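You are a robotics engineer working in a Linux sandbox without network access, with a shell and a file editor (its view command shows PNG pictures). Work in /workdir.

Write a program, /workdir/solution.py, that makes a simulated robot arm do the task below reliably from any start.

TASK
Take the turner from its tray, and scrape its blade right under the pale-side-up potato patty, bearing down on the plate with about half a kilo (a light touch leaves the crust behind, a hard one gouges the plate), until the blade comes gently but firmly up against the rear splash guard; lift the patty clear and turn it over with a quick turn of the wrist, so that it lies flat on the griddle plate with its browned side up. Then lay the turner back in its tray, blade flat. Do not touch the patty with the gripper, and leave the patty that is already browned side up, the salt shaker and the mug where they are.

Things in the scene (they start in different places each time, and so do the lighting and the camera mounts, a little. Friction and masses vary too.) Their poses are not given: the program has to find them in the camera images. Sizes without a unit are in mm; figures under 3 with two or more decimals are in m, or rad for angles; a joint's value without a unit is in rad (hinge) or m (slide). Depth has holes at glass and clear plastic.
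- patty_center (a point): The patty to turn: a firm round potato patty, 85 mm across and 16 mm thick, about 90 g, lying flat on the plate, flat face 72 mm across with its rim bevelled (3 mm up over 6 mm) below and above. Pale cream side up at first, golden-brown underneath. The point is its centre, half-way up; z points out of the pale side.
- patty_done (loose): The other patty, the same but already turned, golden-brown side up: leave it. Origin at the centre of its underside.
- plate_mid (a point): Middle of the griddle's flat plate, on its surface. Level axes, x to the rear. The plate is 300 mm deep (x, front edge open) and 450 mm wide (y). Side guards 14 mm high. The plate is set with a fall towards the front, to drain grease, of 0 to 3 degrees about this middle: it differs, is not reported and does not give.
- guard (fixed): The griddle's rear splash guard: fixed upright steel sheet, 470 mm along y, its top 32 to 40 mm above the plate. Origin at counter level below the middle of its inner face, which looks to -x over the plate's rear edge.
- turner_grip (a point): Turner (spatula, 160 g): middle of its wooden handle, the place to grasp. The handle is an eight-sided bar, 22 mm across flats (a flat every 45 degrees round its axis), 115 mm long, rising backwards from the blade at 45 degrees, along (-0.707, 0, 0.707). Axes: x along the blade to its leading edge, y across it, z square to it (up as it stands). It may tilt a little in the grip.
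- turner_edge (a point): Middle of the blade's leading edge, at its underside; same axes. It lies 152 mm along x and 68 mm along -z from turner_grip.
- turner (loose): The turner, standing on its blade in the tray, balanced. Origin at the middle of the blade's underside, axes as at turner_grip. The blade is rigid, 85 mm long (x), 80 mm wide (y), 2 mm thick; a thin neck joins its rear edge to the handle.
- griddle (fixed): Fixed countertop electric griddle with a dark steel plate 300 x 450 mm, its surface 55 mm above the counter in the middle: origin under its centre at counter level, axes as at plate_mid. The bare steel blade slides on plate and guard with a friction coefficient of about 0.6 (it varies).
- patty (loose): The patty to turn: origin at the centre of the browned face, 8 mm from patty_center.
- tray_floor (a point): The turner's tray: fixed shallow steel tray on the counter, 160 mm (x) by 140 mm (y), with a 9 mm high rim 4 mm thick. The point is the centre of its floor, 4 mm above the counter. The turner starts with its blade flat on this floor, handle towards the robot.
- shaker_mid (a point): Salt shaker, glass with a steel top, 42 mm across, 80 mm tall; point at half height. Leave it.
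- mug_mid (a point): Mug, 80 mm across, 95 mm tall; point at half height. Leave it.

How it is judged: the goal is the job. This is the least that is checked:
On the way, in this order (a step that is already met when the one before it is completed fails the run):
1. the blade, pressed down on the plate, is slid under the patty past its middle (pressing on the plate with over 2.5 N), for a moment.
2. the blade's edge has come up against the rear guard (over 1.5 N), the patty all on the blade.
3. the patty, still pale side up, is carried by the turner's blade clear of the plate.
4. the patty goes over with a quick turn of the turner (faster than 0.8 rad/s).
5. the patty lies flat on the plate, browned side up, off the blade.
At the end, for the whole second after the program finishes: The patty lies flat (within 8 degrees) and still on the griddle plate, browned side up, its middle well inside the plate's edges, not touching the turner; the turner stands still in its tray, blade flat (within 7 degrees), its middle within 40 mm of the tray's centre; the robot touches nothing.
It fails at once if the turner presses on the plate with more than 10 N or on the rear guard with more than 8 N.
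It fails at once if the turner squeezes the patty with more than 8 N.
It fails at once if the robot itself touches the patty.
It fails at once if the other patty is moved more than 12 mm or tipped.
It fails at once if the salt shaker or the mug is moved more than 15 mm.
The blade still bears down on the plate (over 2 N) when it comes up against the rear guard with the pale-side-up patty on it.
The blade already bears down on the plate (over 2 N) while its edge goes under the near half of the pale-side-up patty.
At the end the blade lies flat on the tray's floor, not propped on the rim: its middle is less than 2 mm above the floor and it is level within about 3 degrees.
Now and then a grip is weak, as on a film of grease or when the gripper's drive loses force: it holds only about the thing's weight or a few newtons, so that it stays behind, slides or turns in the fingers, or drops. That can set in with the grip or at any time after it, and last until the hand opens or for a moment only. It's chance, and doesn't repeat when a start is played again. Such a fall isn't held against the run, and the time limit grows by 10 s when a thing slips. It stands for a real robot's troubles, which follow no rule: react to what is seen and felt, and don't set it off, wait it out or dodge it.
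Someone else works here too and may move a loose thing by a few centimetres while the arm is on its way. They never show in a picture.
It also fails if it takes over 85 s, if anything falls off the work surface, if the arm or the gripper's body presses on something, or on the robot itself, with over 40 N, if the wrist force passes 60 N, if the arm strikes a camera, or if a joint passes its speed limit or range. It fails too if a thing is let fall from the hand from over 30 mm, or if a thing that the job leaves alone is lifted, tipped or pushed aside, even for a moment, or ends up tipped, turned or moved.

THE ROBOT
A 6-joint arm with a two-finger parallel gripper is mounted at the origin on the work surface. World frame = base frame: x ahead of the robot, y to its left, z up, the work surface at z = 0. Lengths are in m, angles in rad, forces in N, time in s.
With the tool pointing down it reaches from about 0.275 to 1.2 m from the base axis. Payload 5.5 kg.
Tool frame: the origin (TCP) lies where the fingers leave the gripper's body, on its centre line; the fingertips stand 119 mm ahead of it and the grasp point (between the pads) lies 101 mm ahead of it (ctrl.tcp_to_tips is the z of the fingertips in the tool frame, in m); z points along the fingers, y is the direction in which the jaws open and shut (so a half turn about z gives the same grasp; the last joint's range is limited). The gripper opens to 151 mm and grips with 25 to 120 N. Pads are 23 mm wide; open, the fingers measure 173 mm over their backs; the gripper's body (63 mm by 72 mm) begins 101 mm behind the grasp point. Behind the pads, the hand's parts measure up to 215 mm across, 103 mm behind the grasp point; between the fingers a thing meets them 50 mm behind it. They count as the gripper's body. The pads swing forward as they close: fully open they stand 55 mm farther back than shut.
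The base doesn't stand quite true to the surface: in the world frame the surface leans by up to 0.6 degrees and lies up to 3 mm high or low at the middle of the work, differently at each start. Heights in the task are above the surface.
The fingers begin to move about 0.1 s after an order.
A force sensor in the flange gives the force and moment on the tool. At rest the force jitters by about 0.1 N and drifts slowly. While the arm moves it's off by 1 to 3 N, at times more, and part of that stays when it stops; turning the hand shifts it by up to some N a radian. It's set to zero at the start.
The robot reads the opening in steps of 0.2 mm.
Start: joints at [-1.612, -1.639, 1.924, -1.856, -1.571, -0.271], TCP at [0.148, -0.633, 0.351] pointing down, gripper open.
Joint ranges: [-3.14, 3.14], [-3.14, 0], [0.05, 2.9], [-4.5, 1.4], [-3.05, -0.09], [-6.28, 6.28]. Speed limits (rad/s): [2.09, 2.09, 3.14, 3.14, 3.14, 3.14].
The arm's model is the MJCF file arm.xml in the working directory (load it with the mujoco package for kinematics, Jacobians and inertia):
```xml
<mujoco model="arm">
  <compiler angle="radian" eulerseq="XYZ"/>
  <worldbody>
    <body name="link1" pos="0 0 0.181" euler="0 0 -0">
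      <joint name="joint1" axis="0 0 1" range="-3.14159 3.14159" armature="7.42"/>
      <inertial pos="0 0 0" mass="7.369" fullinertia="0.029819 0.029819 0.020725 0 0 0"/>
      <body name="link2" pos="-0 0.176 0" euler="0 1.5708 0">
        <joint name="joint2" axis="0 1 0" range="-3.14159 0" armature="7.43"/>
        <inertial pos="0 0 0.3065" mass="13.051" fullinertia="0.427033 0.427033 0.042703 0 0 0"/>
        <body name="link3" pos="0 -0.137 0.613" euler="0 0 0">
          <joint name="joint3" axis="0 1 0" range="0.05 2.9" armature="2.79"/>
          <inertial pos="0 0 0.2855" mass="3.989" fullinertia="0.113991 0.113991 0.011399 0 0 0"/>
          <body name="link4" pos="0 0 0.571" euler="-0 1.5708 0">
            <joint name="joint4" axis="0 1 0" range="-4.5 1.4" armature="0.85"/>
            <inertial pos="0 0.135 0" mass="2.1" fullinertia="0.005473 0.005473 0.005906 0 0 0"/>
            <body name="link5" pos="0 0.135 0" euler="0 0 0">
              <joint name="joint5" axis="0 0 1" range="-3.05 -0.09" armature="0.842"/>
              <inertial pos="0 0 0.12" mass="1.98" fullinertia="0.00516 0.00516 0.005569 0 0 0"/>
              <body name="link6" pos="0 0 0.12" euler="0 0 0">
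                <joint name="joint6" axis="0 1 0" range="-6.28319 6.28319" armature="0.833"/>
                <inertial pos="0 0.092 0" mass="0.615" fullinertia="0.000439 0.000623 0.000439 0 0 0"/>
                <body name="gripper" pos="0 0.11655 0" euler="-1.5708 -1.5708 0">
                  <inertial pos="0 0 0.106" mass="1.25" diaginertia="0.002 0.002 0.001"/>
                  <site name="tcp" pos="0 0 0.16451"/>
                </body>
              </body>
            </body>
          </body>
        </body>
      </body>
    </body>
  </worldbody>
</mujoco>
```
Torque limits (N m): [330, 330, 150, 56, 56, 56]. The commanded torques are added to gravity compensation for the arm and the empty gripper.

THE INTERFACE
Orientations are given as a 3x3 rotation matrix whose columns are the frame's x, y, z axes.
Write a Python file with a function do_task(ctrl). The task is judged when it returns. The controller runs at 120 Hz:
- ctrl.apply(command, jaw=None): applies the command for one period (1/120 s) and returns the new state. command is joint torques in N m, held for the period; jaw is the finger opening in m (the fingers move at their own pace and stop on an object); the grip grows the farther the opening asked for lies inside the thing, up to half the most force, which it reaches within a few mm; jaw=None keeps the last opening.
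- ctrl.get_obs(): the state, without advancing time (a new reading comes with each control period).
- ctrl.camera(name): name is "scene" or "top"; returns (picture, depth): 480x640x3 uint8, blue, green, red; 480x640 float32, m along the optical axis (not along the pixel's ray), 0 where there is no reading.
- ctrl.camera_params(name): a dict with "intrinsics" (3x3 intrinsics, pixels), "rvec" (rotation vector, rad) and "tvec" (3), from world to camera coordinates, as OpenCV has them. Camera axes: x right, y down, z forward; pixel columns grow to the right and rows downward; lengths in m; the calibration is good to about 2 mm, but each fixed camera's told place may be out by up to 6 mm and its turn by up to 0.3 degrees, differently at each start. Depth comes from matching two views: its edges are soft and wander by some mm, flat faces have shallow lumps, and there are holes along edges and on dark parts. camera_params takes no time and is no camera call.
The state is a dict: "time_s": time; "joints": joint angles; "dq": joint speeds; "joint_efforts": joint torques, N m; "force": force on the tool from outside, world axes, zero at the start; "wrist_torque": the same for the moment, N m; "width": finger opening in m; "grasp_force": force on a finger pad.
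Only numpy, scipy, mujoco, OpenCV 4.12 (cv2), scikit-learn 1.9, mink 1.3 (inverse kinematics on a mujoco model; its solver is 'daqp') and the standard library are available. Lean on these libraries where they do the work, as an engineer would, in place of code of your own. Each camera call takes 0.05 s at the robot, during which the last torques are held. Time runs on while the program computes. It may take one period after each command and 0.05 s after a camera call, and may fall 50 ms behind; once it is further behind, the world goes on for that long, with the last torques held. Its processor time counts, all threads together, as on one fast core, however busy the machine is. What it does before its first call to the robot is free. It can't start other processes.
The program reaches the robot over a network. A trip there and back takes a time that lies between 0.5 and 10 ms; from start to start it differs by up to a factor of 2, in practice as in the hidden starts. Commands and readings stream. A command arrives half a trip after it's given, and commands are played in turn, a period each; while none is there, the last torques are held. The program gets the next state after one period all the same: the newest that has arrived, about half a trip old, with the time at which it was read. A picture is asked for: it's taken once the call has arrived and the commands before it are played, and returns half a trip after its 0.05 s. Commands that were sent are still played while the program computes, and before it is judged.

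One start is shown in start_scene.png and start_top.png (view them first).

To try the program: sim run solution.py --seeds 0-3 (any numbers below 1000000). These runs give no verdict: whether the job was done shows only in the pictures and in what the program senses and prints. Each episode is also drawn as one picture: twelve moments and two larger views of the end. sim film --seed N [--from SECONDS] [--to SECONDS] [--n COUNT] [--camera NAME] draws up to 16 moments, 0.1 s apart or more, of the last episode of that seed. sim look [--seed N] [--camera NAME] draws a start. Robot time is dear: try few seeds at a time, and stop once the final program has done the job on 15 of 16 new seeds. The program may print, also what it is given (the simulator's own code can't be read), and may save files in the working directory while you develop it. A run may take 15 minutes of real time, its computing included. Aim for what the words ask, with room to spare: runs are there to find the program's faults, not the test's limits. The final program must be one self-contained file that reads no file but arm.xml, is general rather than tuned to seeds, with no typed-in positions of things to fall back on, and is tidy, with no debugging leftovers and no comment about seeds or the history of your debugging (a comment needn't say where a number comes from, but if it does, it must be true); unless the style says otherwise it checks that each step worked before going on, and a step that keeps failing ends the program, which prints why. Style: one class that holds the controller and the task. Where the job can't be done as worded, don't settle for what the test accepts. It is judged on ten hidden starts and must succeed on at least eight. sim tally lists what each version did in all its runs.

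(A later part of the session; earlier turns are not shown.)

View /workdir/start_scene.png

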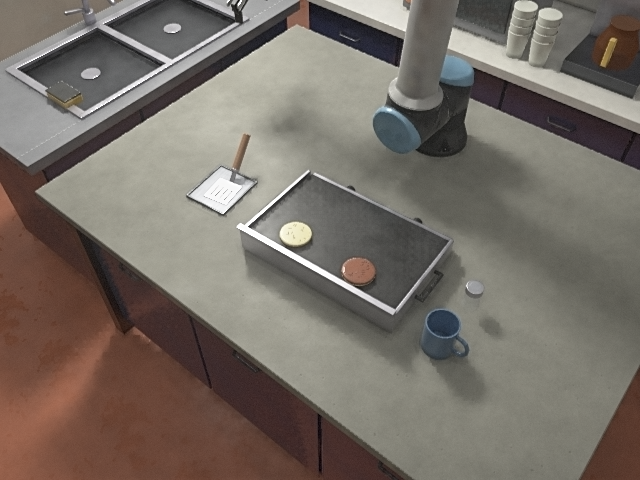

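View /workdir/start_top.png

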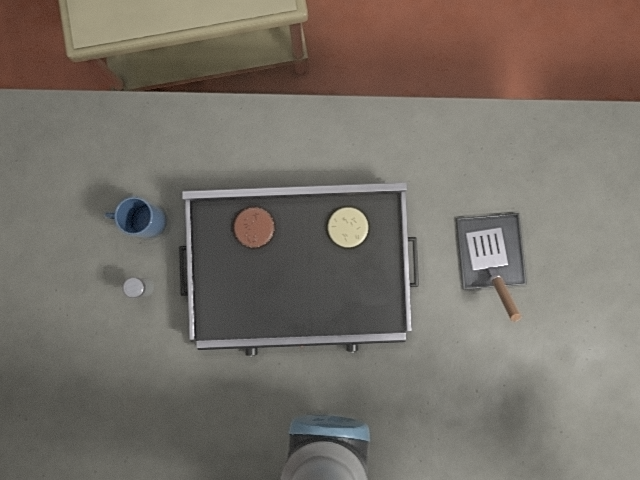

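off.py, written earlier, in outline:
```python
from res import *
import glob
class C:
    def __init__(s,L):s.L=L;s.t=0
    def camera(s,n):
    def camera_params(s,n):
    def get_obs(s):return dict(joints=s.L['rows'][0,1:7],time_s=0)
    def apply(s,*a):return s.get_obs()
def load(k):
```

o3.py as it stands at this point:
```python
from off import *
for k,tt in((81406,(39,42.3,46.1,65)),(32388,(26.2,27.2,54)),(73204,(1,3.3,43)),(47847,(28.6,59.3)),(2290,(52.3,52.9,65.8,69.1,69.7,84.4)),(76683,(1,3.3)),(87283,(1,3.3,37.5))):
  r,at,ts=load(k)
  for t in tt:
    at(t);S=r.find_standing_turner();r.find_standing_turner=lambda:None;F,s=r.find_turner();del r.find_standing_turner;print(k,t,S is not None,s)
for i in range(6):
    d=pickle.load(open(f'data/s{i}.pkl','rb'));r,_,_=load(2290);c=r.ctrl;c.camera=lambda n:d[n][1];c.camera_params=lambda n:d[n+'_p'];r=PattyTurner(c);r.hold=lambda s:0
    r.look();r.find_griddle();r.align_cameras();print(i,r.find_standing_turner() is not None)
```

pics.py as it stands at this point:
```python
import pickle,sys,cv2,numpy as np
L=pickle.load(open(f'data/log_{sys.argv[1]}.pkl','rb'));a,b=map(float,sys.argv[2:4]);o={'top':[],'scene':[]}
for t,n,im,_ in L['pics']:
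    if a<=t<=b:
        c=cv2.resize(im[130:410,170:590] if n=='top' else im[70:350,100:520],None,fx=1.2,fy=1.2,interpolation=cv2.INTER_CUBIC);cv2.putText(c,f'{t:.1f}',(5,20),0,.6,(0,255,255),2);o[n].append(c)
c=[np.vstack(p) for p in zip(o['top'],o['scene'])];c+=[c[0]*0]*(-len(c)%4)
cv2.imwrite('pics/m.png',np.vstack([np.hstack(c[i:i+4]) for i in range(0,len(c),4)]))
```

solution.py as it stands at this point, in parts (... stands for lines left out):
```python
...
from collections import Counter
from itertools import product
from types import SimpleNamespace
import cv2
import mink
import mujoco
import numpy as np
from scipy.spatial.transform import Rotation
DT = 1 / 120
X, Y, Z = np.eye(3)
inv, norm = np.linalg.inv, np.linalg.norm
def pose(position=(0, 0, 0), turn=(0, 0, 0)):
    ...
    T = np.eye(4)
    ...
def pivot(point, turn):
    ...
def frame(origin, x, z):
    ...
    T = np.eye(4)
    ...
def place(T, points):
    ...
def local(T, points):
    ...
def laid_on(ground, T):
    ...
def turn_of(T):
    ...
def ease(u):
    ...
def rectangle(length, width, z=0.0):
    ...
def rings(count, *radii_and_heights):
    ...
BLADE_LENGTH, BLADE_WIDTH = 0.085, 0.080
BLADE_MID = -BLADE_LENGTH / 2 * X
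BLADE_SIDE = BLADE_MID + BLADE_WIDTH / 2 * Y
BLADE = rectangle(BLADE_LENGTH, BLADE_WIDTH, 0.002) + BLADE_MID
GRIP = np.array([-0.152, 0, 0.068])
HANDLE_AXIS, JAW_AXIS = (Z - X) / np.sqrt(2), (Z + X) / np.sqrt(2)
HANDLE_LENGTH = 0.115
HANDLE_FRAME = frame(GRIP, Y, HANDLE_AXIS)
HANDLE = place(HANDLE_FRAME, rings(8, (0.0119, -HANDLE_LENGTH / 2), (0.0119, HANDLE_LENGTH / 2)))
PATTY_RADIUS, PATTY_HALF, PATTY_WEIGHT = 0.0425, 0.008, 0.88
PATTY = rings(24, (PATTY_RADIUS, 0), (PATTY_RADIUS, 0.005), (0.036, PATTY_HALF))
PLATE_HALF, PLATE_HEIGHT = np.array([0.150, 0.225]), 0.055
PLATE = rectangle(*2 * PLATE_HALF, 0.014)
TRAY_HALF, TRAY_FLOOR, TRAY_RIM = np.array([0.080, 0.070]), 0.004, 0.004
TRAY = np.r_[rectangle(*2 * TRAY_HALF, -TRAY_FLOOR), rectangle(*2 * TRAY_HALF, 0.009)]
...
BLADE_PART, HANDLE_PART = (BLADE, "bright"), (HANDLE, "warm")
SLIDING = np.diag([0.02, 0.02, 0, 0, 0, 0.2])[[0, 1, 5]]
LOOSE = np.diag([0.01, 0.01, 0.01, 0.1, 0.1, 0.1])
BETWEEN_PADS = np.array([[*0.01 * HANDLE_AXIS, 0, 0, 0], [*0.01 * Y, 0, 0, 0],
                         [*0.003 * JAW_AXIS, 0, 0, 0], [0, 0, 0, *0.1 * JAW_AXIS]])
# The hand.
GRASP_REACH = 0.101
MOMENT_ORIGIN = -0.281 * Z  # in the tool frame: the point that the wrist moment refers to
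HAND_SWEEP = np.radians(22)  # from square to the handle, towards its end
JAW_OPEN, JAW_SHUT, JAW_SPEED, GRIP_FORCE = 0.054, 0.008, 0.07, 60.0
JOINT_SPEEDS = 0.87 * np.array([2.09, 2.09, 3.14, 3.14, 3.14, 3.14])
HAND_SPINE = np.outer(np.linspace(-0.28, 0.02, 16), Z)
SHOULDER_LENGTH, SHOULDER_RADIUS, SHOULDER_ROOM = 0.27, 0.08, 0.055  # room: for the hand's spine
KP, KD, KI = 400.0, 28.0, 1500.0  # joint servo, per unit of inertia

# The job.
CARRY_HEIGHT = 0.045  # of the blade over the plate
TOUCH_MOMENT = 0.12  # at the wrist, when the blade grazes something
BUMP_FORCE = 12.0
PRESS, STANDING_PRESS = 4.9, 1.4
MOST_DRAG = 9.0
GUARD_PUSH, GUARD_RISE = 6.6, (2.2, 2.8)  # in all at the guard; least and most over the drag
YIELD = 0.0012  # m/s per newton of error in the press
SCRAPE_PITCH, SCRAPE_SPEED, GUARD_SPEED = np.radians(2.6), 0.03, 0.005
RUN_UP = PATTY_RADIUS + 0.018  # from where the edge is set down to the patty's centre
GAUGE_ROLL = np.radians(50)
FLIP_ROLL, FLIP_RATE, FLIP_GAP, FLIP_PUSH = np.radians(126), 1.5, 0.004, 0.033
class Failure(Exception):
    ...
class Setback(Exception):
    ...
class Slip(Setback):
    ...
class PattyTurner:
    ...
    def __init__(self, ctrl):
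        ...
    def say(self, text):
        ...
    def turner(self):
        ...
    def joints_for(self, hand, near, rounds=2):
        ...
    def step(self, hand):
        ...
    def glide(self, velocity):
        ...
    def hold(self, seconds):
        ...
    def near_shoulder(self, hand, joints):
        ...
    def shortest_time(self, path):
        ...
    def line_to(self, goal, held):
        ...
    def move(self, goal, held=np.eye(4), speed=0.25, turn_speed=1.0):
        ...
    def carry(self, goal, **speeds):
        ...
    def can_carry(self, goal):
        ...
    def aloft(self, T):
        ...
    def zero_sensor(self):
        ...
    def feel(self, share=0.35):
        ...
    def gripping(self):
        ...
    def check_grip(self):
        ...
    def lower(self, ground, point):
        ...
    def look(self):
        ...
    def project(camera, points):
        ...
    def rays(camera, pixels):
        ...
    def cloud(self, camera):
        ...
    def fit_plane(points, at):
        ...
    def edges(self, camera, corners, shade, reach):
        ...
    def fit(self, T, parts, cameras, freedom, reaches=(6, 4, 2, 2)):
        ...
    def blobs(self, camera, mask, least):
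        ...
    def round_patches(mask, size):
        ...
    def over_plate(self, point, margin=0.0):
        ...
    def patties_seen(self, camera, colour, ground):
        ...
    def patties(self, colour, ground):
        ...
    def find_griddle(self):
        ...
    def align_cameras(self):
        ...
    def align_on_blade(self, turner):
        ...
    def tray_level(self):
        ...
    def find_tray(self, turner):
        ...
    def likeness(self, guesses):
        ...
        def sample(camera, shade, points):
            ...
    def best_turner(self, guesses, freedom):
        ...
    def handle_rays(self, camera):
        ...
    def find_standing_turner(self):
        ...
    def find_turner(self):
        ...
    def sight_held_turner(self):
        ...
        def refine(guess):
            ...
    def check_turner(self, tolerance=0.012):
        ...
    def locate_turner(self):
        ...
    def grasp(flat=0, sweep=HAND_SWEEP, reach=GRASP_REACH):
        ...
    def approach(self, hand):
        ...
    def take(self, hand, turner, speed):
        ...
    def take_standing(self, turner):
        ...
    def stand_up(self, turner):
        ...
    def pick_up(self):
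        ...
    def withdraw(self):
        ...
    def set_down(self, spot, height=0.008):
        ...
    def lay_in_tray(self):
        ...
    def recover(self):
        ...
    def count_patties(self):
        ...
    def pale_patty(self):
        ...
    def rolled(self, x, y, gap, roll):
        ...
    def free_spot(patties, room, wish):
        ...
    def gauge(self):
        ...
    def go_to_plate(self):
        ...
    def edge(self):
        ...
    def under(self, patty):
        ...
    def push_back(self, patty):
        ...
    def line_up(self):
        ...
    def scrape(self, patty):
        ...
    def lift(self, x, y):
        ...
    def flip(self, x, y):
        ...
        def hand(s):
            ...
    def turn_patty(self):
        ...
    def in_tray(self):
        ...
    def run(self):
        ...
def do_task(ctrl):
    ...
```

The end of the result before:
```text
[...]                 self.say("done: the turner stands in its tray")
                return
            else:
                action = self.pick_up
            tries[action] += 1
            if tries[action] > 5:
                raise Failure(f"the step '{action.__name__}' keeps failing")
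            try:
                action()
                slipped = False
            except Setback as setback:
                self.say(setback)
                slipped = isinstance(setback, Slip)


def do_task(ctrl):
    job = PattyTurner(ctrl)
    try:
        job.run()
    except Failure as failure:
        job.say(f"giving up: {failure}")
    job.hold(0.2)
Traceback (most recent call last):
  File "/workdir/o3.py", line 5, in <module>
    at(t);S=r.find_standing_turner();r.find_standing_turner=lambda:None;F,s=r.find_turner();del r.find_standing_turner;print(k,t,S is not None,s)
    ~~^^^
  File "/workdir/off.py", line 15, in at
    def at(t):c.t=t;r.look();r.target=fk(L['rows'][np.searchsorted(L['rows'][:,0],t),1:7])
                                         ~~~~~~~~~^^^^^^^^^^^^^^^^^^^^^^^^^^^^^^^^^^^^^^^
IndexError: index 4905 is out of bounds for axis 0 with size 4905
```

```bash
cd /workdir; sed -i 's/0.27, 0.08, 0.055  #/0.27, 0.08, 0.05  #/' solution.py; cat > o5.py <<'E'
from off import *
r,at,ts=load(2290)
for t in(52.3,65.8,69.1,84.4):at(t);print(t,r.find_standing_turner() is not None)
def rep(r,n):
    o=[]
    for c in r.cameras:
        def s(P,m):return np.median(cv2.remap(m,r.project(c,P)[None].astype('f4'),None,0))
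        g=np.array([(x,y,0) for x in np.linspace(-.13,0,9) for y in np.linspace(-.2,.2,9)]);o+=[s(place(r.plate,g),c.saturation),s(place(r.counter,g+(.38,0,0)),c.saturation)]
        for col in('pale','brown'):
            P=place(r.plate,r.patties(col,r.plate)[0]+PATTY*(.6,.6,1));o+=[s(P,c.saturation),s(P,c.yellowness)]
    print(n,np.array(o))
for i in range(6):
    d=pickle.load(open(f'data/s{i}.pkl','rb'));r,_,_=load(2290);c=r.ctrl;c.camera=lambda n:d[n][1];c.camera_params=lambda n:d[n+'_p'];r=PattyTurner(c);r.hold=lambda s:0
    r.look();r.find_griddle();r.align_cameras();rep(r,i)
for k in(76683,73204,81406,47847,87283,32388):
    r,at,ts=load(k);at(ts[0]);rep(r,k)
E
python o5.py
```

```text
52.3 True
65.8 False
69.1 True
84.4 True
0 [0.02 0.05 0.2  0.81 0.37 0.27 0.01 0.05 0.23 0.87 0.4  0.29]
1 [0.02 0.03 0.2  0.83 0.38 0.28 0.03 0.05 0.21 0.87 0.43 0.29]
2 [0.01 0.03 0.2  0.81 0.38 0.27 0.03 0.07 0.25 0.82 0.42 0.29]
3 [0.01 0.04 0.2  0.83 0.36 0.27 0.04 0.08 0.27 0.83 0.45 0.31]
4 [0.02 0.06 0.21 0.81 0.35 0.27 0.04 0.08 0.23 0.79 0.36 0.28]
5 [0.   0.05 0.19 0.85 0.35 0.27 0.03 0.08 0.22 0.87 0.42 0.29]
76683 [0.02 0.03 0.2  0.81 0.34 0.27 0.02 0.03 0.24 0.86 0.42 0.29]
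73204 [0.02 0.04 0.2  0.82 0.38 0.28 0.04 0.05 0.17 0.8  0.34 0.26]
81406 [0.   0.05 0.18 0.84 0.36 0.27 0.01 0.07 0.21 0.91 0.41 0.3 ]
47847 [0.02 0.03 0.2  0.8  0.37 0.27 0.03 0.04 0.2  0.88 0.4  0.29]
87283 [0.01 0.04 0.2  0.82 0.4  0.27 0.03 0.07 0.25 0.82 0.4  0.3 ]
32388 [0.03 0.04 0.21 0.8  0.38 0.28 0.02 0.04 0.18 0.89 0.44 0.29]
```

```bash
cd /workdir; sim run solution.py --seeds 100-115 > fin.txt; grep -v -E "printed|drawn" fin.txt | sed 's/(forces smoothed.*limit)//'; python - <<'E'
import re,cv2,numpy as np
f=re.findall(r'picture: (\S+)',open('fin.txt').read());im=[cv2.imread(x)[675+120:675+370,70:560] for x in f]
cv2.imwrite('pics/m.png',np.vstack([np.hstack(im[i:i+4]) for i in range(0,len(im)//4*4,4)]));print(len(f))
E
```

View /workdir/pics/m.png

```text
seed 100: ran (42.7 s, 0.05 s of it while the program computed)
  peaks : {'wrist_N': 7.51, 'joint_speed': 0.88}
      6.5 s  holding the turner
     23.8 s  at the guard: pressed with 3.8 to 5.8 N, drag 4.5 N, push 7.0 N
     30.0 s  turned the wrist at 1.3 rad/s
     33.5 s  the patty lies browned side up, (-31, -48) mm from the plate's middle
     41.2 s  done: the turner stands in its tray
seed 101: ran (42.11 s, 0.06 s of it while the program computed)
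  peaks : {'wrist_N': 7.78, 'joint_speed': 0.88}
      6.4 s  holding the turner
     23.9 s  at the guard: pressed with 3.9 to 5.5 N, drag 4.1 N, push 6.9 N
     29.9 s  turned the wrist at 1.4 rad/s
     33.1 s  the patty lies browned side up, (-21, -40) mm from the plate's middle
     40.6 s  done: the turner stands in its tray
seed 102: ran (44.55 s, 0.07 s of it while the program computed)
  peaks : {'wrist_N': 7.46, 'joint_speed': 0.87}
      6.4 s  holding the turner
     24.5 s  at the guard: pressed with 3.9 to 5.6 N, drag 3.5 N, push 6.6 N
     31.0 s  turned the wrist at 1.3 rad/s
     34.6 s  the patty lies browned side up, (-18, 105) mm from the plate's middle
     43.0 s  done: the turner stands in its tray
seed 103: ran (44.54 s, 0.07 s of it while the program computed)
  peaks : {'wrist_N': 7.66, 'joint_speed': 0.87}
      6.5 s  holding the turner
     24.3 s  at the guard: pressed with 3.9 to 5.2 N, drag 4.1 N, push 6.9 N
     31.0 s  turned the wrist at 1.2 rad/s
     34.8 s  the patty lies browned side up, (-33, 106) mm from the plate's middle
     43.0 s  done: the turner stands in its tray
seed 104: ran (42.98 s)
  peaks : {'wrist_N': 7.67, 'joint_speed': 0.88}
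      6.7 s  holding the turner
     24.2 s  at the guard: pressed with 3.9 to 5.6 N, drag 4.2 N, push 6.9 N
     30.3 s  turned the wrist at 1.4 rad/s
     33.5 s  the patty lies browned side up, (-13, -45) mm from the plate's middle
     41.5 s  done: the turner stands in its tray
seed 105: ran (52.94 s, 0.07 s of it while the program computed)
  peaks : {'wrist_N': 7.78, 'joint_speed': 0.87}
      6.2 s  the grip has weakened to 23 N
     15.3 s  holding the turner
     33.5 s  at the guard: pressed with 3.8 to 5.9 N, drag 4.5 N, push 6.8 N
     39.7 s  turned the wrist at 1.4 rad/s
     43.0 s  the patty lies browned side up, (-15, 114) mm from the plate's middle
     51.4 s  done: the turner stands in its tray
seed 106: ran (41.58 s)
  peaks : {'wrist_N': 7.89, 'joint_speed': 0.88}
      6.3 s  holding the turner
     23.3 s  at the guard: pressed with 3.8 to 5.7 N, drag 5.0 N, push 7.6 N
     29.4 s  turned the wrist at 1.3 rad/s
     32.8 s  the patty lies browned side up, (-39, -47) mm from the plate's middle
     40.1 s  done: the turner stands in its tray
seed 107: ran (42.13 s, 0.06 s of it while the program computed)
  peaks : {'wrist_N': 7.71, 'joint_speed': 0.88}
      6.4 s  holding the turner
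     23.9 s  at the guard: pressed with 3.8 to 5.7 N, drag 4.2 N, push 6.9 N
     30.0 s  turned the wrist at 1.3 rad/s
     33.2 s  the patty lies browned side up, (-25, -46) mm from the plate's middle
     40.6 s  done: the turner stands in its tray
seed 108: ran (42.89 s)
  peaks : {'wrist_N': 7.57, 'joint_speed': 0.87}
      6.4 s  holding the turner
     23.9 s  at the guard: pressed with 3.9 to 5.7 N, drag 3.9 N, push 6.8 N
     30.1 s  turned the wrist at 1.4 rad/s
     33.4 s  the patty lies browned side up, (-9, 101) mm from the plate's middle
     41.4 s  done: the turner stands in its tray
seed 109: ran (1.82 s)
  peaks : {'wrist_N': 0.47, 'joint_speed': 0.0}
      0.3 s  giving up: did not find one pale and one browned patty on the plate
seed 110: ran (43.73 s)
  peaks : {'wrist_N': 7.88, 'joint_speed': 0.87}
      6.4 s  holding the turner
     24.6 s  at the guard: pressed with 3.8 to 5.5 N, drag 3.8 N, push 7.0 N
     31.0 s  turned the wrist at 1.2 rad/s
     34.6 s  the patty lies browned side up, (-40, -40) mm from the plate's middle
     42.2 s  done: the turner stands in its tray
seed 111: ran (43.45 s, 0.06 s of it while the program computed)
  peaks : {'wrist_N': 7.54, 'joint_speed': 0.88}
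      6.5 s  holding the turner
     24.1 s  at the guard: pressed with 3.9 to 5.2 N, drag 3.2 N, push 6.5 N
     30.6 s  turned the wrist at 1.1 rad/s
     34.4 s  the patty lies browned side up, (-39, -43) mm from the plate's middle
     42.0 s  done: the turner stands in its tray
seed 112: ran (45.13 s, 0.07 s of it while the program computed)
  peaks : {'wrist_N': 7.93, 'joint_speed': 0.87}
      6.5 s  holding the turner
     24.6 s  at the guard: pressed with 3.9 to 5.8 N, drag 4.1 N, push 6.6 N
     31.3 s  turned the wrist at 1.1 rad/s
     35.4 s  the patty lies browned side up, (-27, 95) mm from the plate's middle
     43.6 s  done: the turner stands in its tray
seed 113: ran (44.48 s, 0.05 s of it while the program computed)
  peaks : {'wrist_N': 7.77, 'joint_speed': 0.87}
      6.4 s  holding the turner
     24.9 s  at the guard: pressed with 3.8 to 6.1 N, drag 5.0 N, push 7.4 N
     31.3 s  turned the wrist at 1.2 rad/s
     35.0 s  the patty lies browned side up, (-3, 114) mm from the plate's middle
     43.0 s  done: the turner stands in its tray
seed 114: ran (42.78 s)
  peaks : {'wrist_N': 7.66, 'joint_speed': 0.87}
      6.4 s  holding the turner
     23.8 s  at the guard: pressed with 3.9 to 5.7 N, drag 3.9 N, push 6.9 N
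     30.0 s  turned the wrist at 1.4 rad/s
     33.3 s  the patty lies browned side up, (-12, 95) mm from the plate's middle
     41.3 s  done: the turner stands in its tray
seed 115: ran (69.07 s)
  peaks : {'wrist_N': 7.18, 'joint_speed': 0.88}
      6.4 s  holding the turner
      7.4 s  the grip has weakened to 47 N
     15.7 s  the grip has weakened to 32 N
     23.9 s  the grip has weakened to 27 N
     33.0 s  holding the turner
     50.4 s  at the guard: pressed with 3.8 to 5.4 N, drag 3.2 N, push 6.4 N
     56.6 s  turned the wrist at 1.3 rad/s
     60.1 s  the patty lies browned side up, (-36, -41) mm from the plate's middle
     67.6 s  done: the turner stands in its tray
16 run
16
```

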